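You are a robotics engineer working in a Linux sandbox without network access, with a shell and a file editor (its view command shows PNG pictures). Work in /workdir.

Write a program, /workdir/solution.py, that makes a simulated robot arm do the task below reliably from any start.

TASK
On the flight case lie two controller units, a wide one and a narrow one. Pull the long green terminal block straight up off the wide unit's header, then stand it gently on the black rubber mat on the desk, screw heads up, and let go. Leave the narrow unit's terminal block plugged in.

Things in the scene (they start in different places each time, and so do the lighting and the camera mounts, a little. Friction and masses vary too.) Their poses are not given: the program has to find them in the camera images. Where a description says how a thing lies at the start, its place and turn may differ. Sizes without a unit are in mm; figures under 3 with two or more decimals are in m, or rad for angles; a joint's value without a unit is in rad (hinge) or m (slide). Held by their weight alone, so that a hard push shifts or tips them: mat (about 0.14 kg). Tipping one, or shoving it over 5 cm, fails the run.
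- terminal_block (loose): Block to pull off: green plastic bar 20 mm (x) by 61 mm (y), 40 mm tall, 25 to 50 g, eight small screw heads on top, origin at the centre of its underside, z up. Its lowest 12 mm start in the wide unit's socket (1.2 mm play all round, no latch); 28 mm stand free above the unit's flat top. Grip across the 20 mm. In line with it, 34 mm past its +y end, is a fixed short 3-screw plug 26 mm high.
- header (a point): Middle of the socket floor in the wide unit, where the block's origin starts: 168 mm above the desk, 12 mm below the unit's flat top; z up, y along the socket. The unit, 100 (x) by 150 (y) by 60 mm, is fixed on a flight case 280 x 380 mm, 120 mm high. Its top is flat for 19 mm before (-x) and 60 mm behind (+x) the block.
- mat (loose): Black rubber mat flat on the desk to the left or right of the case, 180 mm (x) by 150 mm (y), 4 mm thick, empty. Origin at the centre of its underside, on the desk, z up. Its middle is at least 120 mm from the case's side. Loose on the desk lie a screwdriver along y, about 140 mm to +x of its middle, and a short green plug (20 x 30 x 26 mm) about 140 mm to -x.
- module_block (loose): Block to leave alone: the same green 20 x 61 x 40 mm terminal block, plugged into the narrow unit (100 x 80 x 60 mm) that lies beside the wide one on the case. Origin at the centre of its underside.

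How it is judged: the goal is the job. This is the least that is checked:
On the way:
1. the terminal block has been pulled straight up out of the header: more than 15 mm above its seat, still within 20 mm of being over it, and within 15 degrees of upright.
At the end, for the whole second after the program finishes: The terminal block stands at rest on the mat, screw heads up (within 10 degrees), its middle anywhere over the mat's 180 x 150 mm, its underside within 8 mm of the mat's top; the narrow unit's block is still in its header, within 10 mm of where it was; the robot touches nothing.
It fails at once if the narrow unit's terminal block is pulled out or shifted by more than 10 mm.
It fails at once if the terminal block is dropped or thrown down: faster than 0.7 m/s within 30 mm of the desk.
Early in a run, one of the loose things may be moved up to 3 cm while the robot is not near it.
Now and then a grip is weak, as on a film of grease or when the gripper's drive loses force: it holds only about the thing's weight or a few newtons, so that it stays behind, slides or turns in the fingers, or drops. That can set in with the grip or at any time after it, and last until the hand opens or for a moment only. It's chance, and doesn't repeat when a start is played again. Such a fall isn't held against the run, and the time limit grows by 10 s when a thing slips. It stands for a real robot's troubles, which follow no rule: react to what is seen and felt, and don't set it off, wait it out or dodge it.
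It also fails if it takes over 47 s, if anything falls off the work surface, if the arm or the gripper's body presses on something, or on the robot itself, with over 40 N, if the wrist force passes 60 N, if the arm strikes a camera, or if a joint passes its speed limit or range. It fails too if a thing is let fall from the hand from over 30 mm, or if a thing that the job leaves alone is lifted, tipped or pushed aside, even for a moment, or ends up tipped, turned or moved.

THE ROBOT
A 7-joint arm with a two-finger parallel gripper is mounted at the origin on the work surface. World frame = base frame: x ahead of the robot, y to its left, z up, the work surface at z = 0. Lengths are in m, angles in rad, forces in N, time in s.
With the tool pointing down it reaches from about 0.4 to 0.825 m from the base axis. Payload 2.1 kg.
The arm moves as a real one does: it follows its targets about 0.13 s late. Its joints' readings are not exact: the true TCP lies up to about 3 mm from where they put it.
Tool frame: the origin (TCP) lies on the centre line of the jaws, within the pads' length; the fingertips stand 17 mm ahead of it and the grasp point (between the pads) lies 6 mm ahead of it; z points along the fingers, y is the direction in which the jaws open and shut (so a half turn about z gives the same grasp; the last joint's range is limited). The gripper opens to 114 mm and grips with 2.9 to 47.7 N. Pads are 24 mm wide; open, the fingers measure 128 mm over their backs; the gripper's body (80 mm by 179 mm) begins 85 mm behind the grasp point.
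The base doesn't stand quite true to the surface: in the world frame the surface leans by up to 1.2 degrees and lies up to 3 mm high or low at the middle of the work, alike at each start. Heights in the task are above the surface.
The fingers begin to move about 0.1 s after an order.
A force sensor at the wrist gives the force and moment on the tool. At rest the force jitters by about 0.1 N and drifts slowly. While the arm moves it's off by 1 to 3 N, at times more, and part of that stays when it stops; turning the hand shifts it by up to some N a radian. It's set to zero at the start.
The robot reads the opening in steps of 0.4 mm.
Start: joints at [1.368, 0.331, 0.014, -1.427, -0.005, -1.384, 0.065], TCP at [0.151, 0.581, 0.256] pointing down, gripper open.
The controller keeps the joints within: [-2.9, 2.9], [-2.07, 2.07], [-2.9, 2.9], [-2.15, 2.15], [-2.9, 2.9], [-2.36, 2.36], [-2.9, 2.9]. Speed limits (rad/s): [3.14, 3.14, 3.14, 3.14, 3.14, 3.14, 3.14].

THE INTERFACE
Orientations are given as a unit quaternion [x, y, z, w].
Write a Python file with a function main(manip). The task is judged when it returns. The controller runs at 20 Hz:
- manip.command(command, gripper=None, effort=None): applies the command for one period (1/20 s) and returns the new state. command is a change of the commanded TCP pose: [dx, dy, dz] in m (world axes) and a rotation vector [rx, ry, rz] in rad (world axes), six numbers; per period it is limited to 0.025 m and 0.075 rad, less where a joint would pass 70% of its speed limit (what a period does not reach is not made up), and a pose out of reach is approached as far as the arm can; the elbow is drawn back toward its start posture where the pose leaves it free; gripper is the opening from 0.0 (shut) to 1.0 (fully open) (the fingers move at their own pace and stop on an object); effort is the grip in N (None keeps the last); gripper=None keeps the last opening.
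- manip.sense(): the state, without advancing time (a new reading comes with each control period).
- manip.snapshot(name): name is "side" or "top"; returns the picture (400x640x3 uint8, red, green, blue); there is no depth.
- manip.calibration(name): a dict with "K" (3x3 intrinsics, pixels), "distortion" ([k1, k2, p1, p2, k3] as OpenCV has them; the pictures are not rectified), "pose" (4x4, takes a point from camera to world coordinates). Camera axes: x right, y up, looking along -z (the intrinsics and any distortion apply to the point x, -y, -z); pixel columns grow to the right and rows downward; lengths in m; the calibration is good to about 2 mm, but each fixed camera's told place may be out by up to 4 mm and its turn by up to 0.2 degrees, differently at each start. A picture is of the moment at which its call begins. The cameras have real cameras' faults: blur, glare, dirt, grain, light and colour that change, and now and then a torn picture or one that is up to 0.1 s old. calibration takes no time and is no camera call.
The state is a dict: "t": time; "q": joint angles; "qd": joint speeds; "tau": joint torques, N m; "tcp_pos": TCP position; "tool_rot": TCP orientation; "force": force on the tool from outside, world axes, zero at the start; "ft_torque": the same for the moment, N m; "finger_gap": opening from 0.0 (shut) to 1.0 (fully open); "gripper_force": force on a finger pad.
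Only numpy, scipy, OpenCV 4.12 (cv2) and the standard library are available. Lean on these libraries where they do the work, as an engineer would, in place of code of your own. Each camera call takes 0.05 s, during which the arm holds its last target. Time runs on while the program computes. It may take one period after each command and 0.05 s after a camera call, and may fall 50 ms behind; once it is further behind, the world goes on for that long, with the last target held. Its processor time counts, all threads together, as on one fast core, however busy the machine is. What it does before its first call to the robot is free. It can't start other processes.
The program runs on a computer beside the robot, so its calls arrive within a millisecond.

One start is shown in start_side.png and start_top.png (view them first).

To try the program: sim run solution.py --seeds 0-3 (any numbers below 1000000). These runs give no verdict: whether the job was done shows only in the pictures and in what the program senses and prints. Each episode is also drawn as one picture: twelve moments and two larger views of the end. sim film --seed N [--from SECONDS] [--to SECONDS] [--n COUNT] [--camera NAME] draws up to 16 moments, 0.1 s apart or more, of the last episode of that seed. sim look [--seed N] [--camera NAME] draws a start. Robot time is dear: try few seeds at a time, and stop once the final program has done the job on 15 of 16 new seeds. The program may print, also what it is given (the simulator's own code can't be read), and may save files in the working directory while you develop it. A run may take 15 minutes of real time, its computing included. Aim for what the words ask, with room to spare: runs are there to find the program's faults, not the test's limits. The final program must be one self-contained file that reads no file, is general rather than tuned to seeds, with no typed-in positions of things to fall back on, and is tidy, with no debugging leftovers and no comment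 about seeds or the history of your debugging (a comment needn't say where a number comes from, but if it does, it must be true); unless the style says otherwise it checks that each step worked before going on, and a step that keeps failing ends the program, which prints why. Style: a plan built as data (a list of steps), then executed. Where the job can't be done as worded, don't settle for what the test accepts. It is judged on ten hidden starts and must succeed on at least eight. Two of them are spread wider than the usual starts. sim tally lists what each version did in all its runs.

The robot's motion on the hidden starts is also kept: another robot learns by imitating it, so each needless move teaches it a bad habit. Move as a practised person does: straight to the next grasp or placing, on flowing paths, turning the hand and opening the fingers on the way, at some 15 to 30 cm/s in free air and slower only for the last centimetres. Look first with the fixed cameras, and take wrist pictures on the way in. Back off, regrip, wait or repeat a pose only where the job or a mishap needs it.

View /workdir/start_side.png

View /workdir/start_top.png

```bash
cd /workdir; ls -la; sim --help; sim run --help; sim look --help; sim film --help; python3 -c "import cv2,scipy;print(cv2.__version__,scipy.__version__)"; nproc
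```

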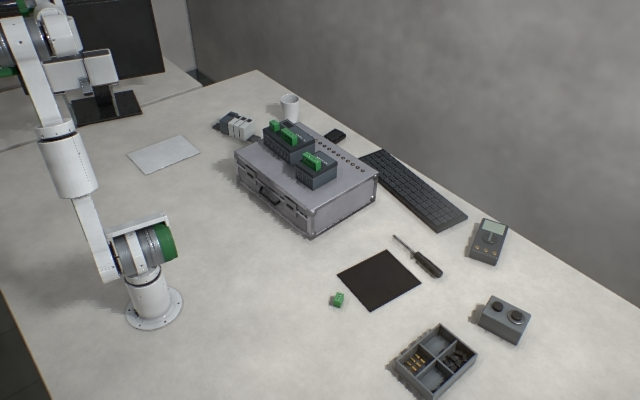

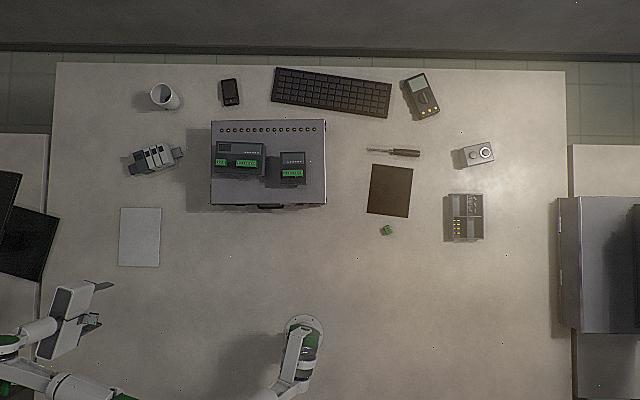

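```text
total 716
drwxr-xr-x  3 agent agent   4096 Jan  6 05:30 .
drwxr-xr-x 23 root  root    4096 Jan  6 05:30 ..
drwxr-xr-x  2 agent agent   4096 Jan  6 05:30 pics
-rw-r--r--  1 agent agent 281765 Jan  1  1970 start_side.png
-rw-r--r--  1 agent agent 437222 Jan  1  1970 start_top.png
usage: sim [-h] {run,look,film,tally} ...

positional arguments:
  {run,look,film,tally}

options:
  -h, --help            show this help message and exit
usage: sim run [-h] [--seeds SEEDS] [--film] program

positional arguments:
  program

options:
  -h, --help     show this help message and exit
  --seeds SEEDS
  --film
usage: sim look [-h] [--seed SEED] [--camera CAMERA]

options:
  -h, --help       show this help message and exit
  --seed SEED
  --camera CAMERA
usage: sim film [-h] [--seed SEED] [--from START] [--to STOP] [--n N]
                [--camera CAMERA]

options:
  -h, --help       show this help message and exit
  --seed SEED
  --from START
  --to STOP
  --n N
  --camera CAMERA
4.12.0 1.16.1
4
```

```bash
cd /workdir; mkdir -p data; cat > probe.py <<'E'
import numpy as np, cv2, pickle, time, os
def main(manip):
    s=manip.sense(); print(s)
    d={'state':s}
    for n in('side','top'):
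        d[n+'_cal']=manip.calibration(n); print(n,d[n+'_cal'])
        d[n]=[]
    for i in range(4):
        for n in('side','top'): d[n].append(manip.snapshot(n))
    k=len([f for f in os.listdir('/workdir/data') if f.startswith('p')])
    pickle.dump(d,open('/workdir/data/p%d_%d.pkl'%(k,os.getpid()),'wb'))
E
time sim run probe.py --seeds 0-1; ls data pics; sim tally
```

```text
seed 0: ran (1.7 s)
  peaks (forces smoothed over 0.04 s; joint_speed as a share of its limit): {'wrist_N': 0.46, 'joint_speed': 0.01}
  printed:
    {'t': 0.0, 'q': array([ 1.36660566e+00,  3.34751254e-01,  1.71688864e-02, -1.42734703e+00,
           -5.54419402e-05, -1.38035572e+00,  6.52987420e-02]), 'qd': array([ 0.01271382,  0.00104823, -0.00407029,  0.00258755,  0.00924092,
            0.01071084,  0.001288  ]), 'tau': array([ 4.37472257e-01, -1.94540795e+01, -7.48723079e-01,  1.24298157e+01,
           -3.49360854e-01, -3.91490176e-02,  8.38869677e-03]), 'tcp_pos': array([0.14868207, 0.58262323, 0.25272694]), 'tool_rot': array([ 0.79074391,  0.61214059, -0.00215562, -0.00182212]), 'force': array([0., 0., 0.]), 'ft_torque': array([-0.00149639, -0.00096792, -0.0022508 ]), 'gripper_force': 0.0, 'finger_gap': 1.0014091949973578}
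    side {'K': array([[500.2,   0. , 316.6],
           [  0. , 500.2, 198.5],
           [  0. ,   0. ,   1. ]]), 'distortion': array([0.069, 0.   , 0.   , 0.   , 0.   ]), 'pose': array([[ 0.74986855,  0.41684065, -0.51375191, -0.23055048],
           [-0.66151468,  0.48388111, -0.57293752, -0.87338366],
           [ 0.0097712 ,  0.76948226,  0.63859344,  1.02972715],
           [ 0.        ,  0.        ,  0.        ,  1.        ]])}
    top {'K': array([[366.73,   0.  , 320.78],
           [  0.  , 366.79, 191.74],
           [  0.  ,   0.  ,   1.  ]]), 'distortion': array([-3.283e-02,  3.659e-02, -2.300e-04,  3.000e-05, -1.260e-02]), 'pose': array([[-0.0058866 ,  0.99670819, -0.08085866,  0.4048221 ],
           [-0.99993805, -0.00663092, -0.0089397 , -0.06566804],
           [-0.00944644,  0.08080103,  0.99668549,  1.30499811],
           [ 0.        ,  0.        ,  0.        ,  1.        ]])}
seed 1: ran (1.7 s)
  peaks (forces smoothed over 0.04 s; joint_speed as a share of its limit): {'wrist_N': 0.46, 'joint_speed': 0.01}
  printed:
    {'t': 0.0, 'q': array([ 1.36662448e+00,  3.34768505e-01,  1.71426364e-02, -1.42736576e+00,
           -5.01247597e-05, -1.38030593e+00,  6.52615376e-02]), 'qd': array([0.01316038, 0.00218233, 0.00175592, 0.00522936, 0.00962425,
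           0.00839286, 0.00216289]), 'tau': array([ 4.38673048e-01, -1.94451444e+01, -7.44427685e-01,  1.24404518e+01,
           -3.41401642e-01, -3.57173401e-02,  8.24879823e-03]), 'tcp_pos': array([0.14868489, 0.58263003, 0.2527089 ]), 'tool_rot': array([ 0.79073471,  0.61215249, -0.00214943, -0.00182552]), 'force': array([0., 0., 0.]), 'ft_torque': array([ 0.00222111, -0.0050818 ,  0.0015035 ]), 'gripper_force': 0.0, 'finger_gap': 1.0014091949973578}
    side {'K': array([[500.2,   0. , 316.6],
           [  0. , 500.2, 198.5],
           [  0. ,   0. ,   1. ]]), 'distortion': array([0.069, 0.   , 0.   , 0.   , 0.   ]), 'pose': array([[ 0.73434239,  0.44861205, -0.50940013, -0.23122187],
           [-0.67853029,  0.46483268, -0.56879454, -0.85901087],
           [-0.01838225,  0.76333335,  0.64574321,  1.04406402],
           [ 0.        ,  0.        ,  0.        ,  1.        ]])}
    top {'K': array([[366.73,   0.  , 320.78],
           [  0.  , 366.79, 191.74],
           [  0.  ,   0.  ,   1.  ]]), 'distortion': array([-3.283e-02,  3.659e-02, -2.300e-04,  3.000e-05, -1.260e-02]), 'pose': array([[-0.02012594,  0.99572731, -0.09012254,  0.38950061],
           [-0.99971401, -0.02120691, -0.0110529 , -0.05611052],
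           [-0.01291689,  0.08987432,  0.99586935,  1.32756291],
           [ 0.        ,  0.        ,  0.        ,  1.        ]])}
2 run
data:
p0_864.pkl
p1_863.pkl

pics:
version 1, probe.py: 2 runs, on seeds 0-1; peak wrist force 0 N, highest fall 0 mm, largest shift of a thing to be left alone 0 mm
The program as it stands hasn't run.

real	0m4.515s
user	0m0.024s
sys	0m0.008s
```

```bash
cd /workdir; sim run probe.py --seeds 2-19 | grep -c ran; ls data pics; cat > mont.py <<'E'
import pickle,glob,cv2,numpy as np
fs=sorted(glob.glob('data/p*.pkl'))
D=[pickle.load(open(f,'rb')) for f in fs]
for n in('top','side'):
  for j in range(0,len(D),12):
    ims=[cv2.putText(d[n][0].copy(),str(j+i),(5,25),0,1,(255,255,0),2) for i,d in enumerate(D[j:j+12])]
    while len(ims)%3: ims.append(ims[0]*0)
    cv2.imwrite(f'm_{n}{j}.png',np.vstack([np.hstack(ims[i:i+3]) for i in range(0,len(ims),3)])[...,::-1])
E
python3 mont.py
```

View /workdir/m_top0.png

View /workdir/m_side0.png

```text
18
data:
p0_864.pkl
p10_5277.pkl
p11_5280.pkl
p12_5286.pkl
p13_5283.pkl
p14_7065.pkl
p15_7068.pkl
p16_7073.pkl
p17_7071.pkl
p18_8796.pkl
p19_8793.pkl
p1_863.pkl
p2_1708.pkl
p3_1709.pkl
p4_1712.pkl
p5_1713.pkl
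p6_3493.pkl
p7_3496.pkl
p8_3499.pkl
p9_3502.pkl

pics:
```

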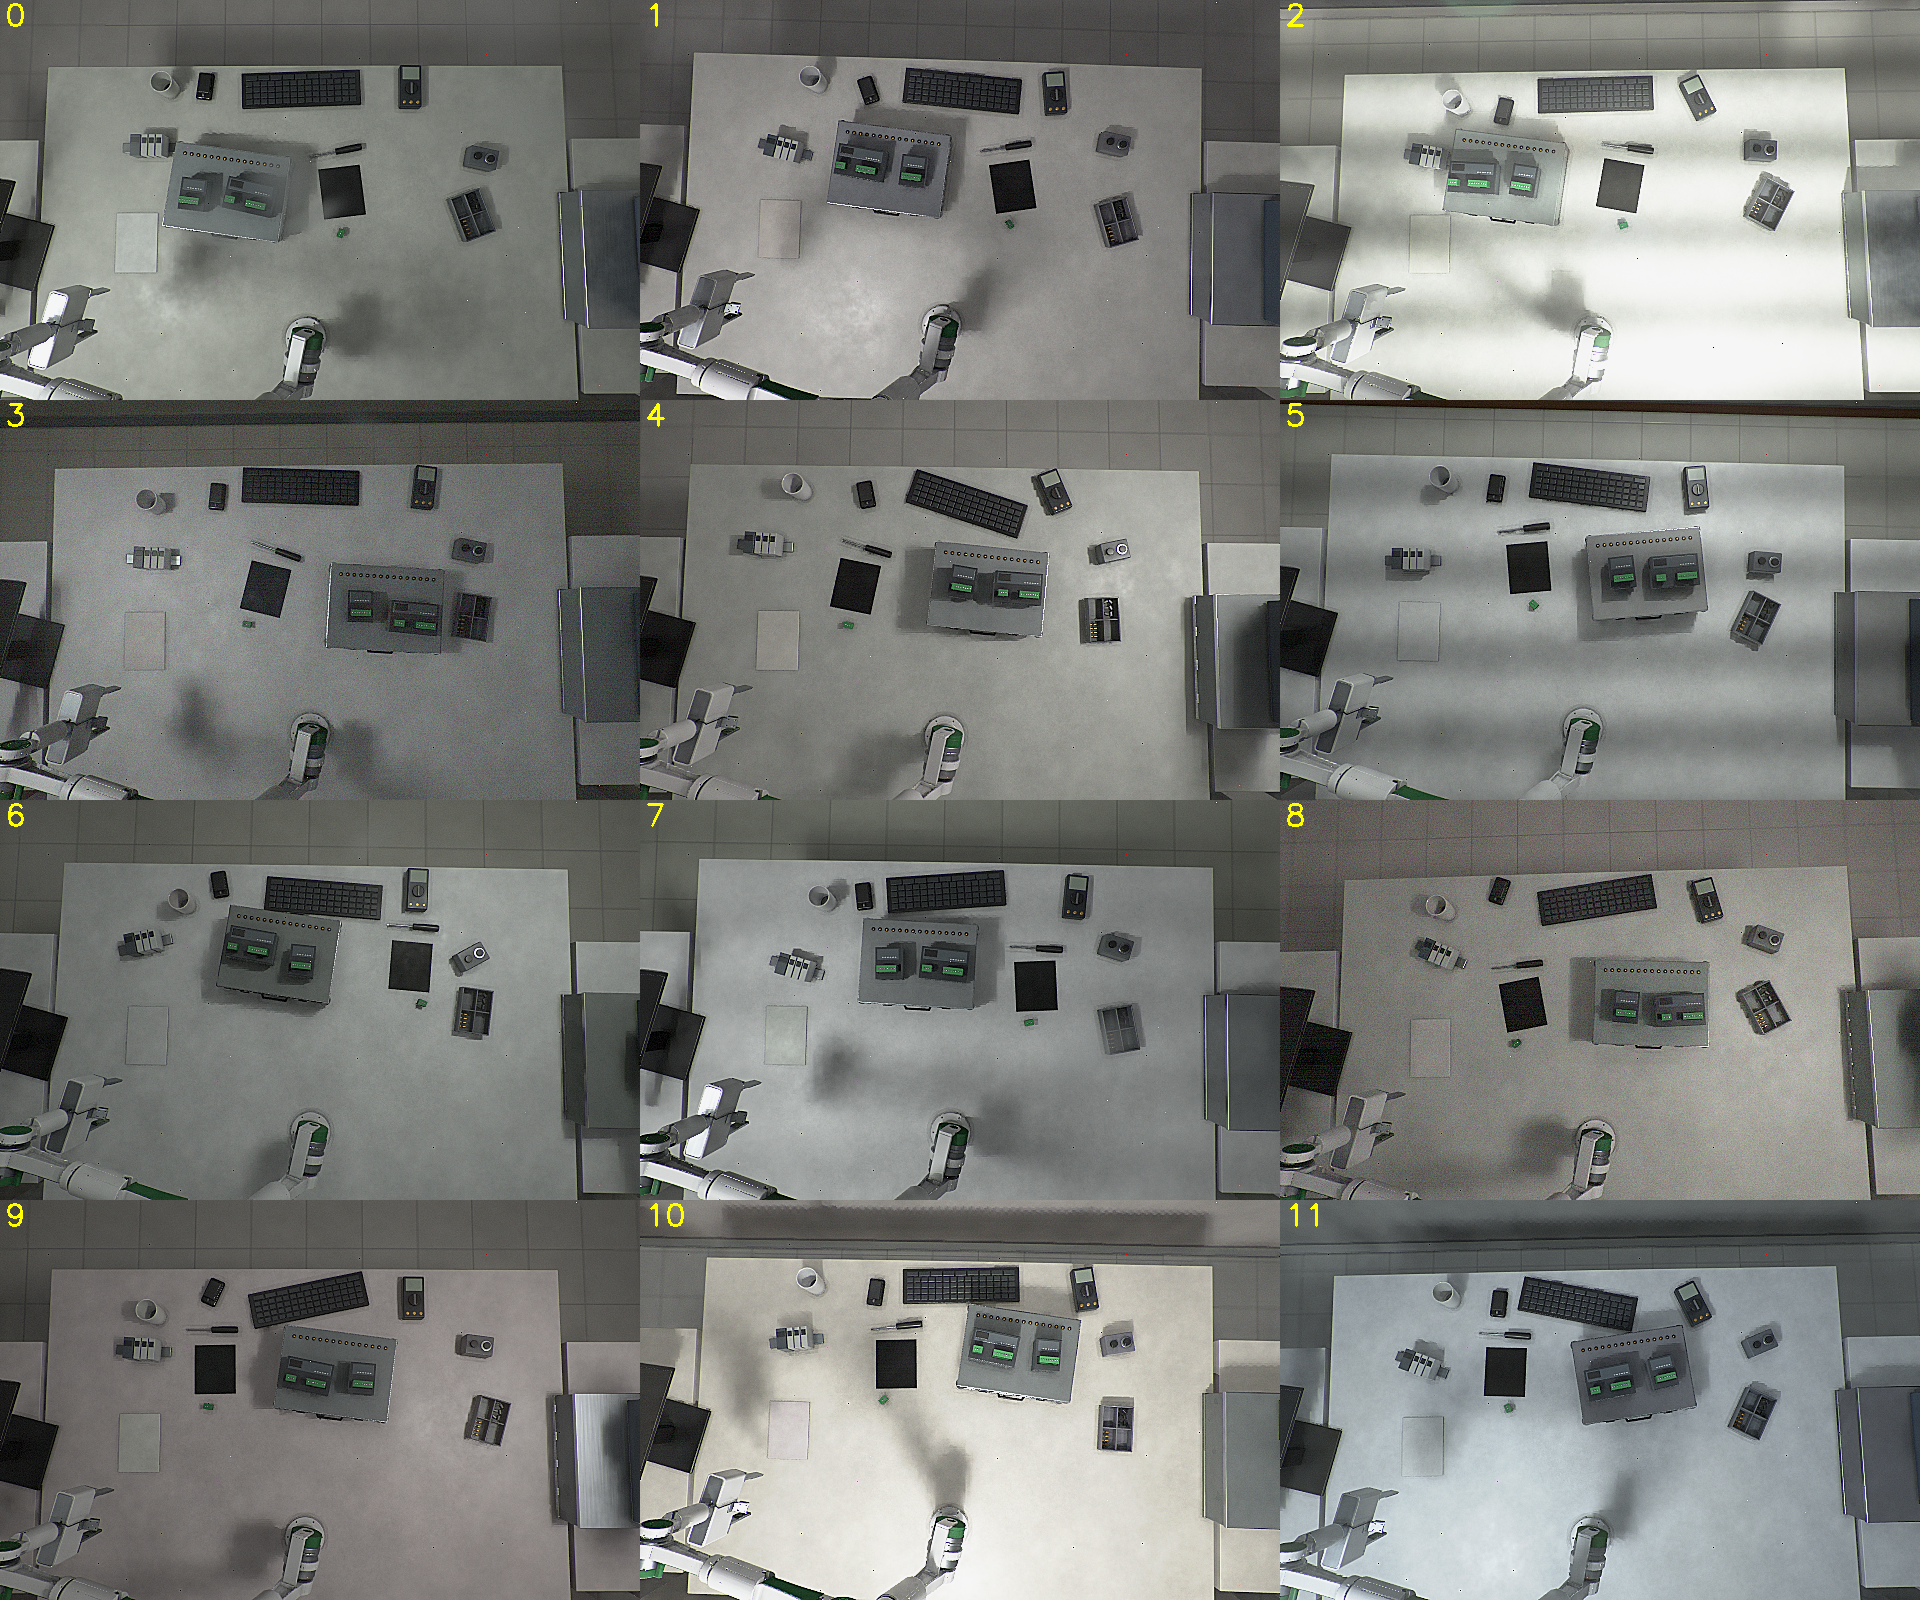

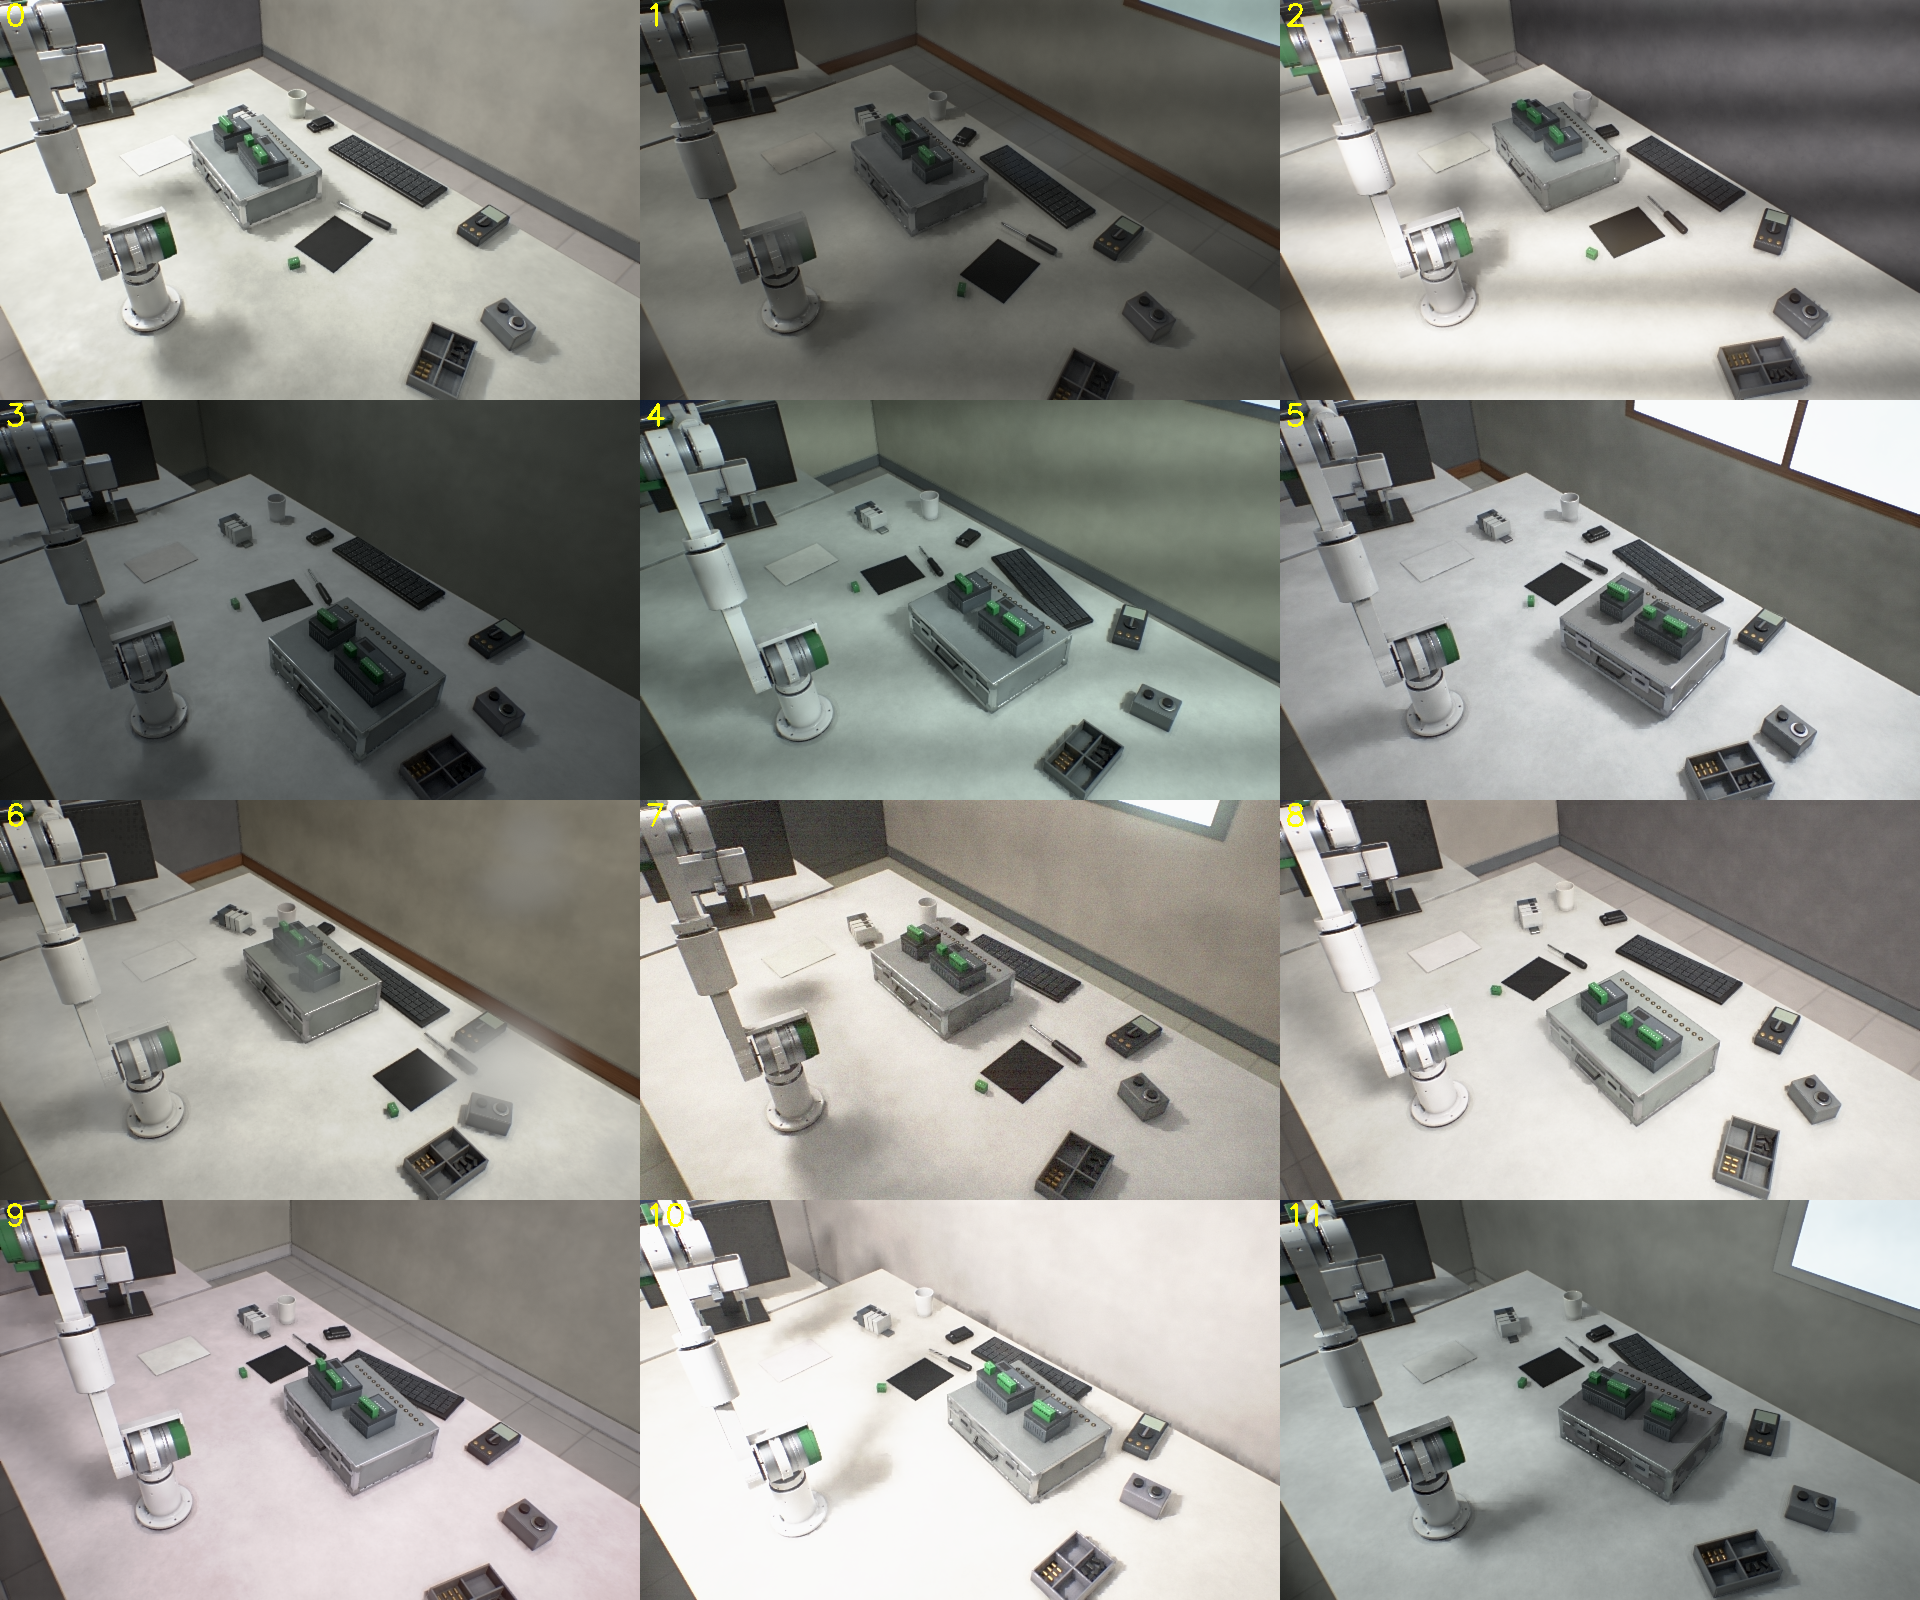

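```bash
cd /workdir; cat > zoom.py <<'E'
import pickle,glob,cv2,numpy as np
fs=sorted(glob.glob('data/p*.pkl'))
D=[pickle.load(open(f,'rb')) for f in fs]
def proj(c,P):
    T=np.linalg.inv(c['pose']);p=(np.atleast_2d(P)@T[:3,:3].T+T[:3,3])*[1,-1,-1]
    return cv2.projectPoints(p,np.zeros(3),np.zeros(3),c['K'],c['distortion'])[0][:,0]
def back(c,uv,z):
    n=cv2.undistortPoints(np.array(uv,float).reshape(-1,1,2),c['K'],c['distortion'])[:,0]
    d=np.c_[n[:,0],-n[:,1],-np.ones(len(n))]@c['pose'][:3,:3].T;o=c['pose'][:3,3]
    return o+d*((z-o[2])/d[:,2:])
if __name__=='__main__':
  out=[]
  for d in D[:12]:
    im=np.median(d['top'],0); g=im[...,1]-np.maximum(im[...,0],im[...,2]); g[280:]=0
    n,l,st,ce=cv2.connectedComponentsWithStats((g>18).astype('u1'))
    k=np.argsort(-st[1:,4])[:2]+1; c=ce[k].mean(0); P=back(d['top_cal'],c,.208); print(P, st[k,4])
    row=[]
    for nme in('top','side'):
        u,v=proj(d[nme+'_cal'],P)[0].astype(int)
        row.append(cv2.resize(np.median(d[nme],0).astype('u1')[v-30:v+30,u-48:u+48],None,fx=5,fy=5,interpolation=cv2.INTER_CUBIC))
    out.append(np.hstack(row))
  cv2.imwrite('z.png',np.vstack([np.hstack(out[i:i+2]) for i in range(0,12,2)])[...,::-1])
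E
python3 zoom.py
```

View /workdir/z.png

```text
[[0.4643723  0.24347123 0.208     ]] [112 107]
[[0.52739449 0.16841936 0.208     ]] [115 107]
[[0.51721132 0.28010082 0.208     ]] [130 128]
[[ 0.40615745 -0.26356186  0.208     ]] [116 103]
[[ 0.49731122 -0.15580313  0.208     ]] [118 111]
[[ 0.52409584 -0.2176204   0.208     ]] [117 117]
[[0.58499921 0.10002201 0.208     ]] [106 106]
[[0.5484254  0.10139621 0.208     ]] [126 122]
[[ 0.42952135 -0.21611101  0.208     ]] [109 108]
[[ 0.52756586 -0.11128914  0.208     ]] [111 108]
[[ 0.58419878 -0.23123685  0.208     ]] [149 147]
[[ 0.52209873 -0.17333038  0.208     ]] [118 117]
```

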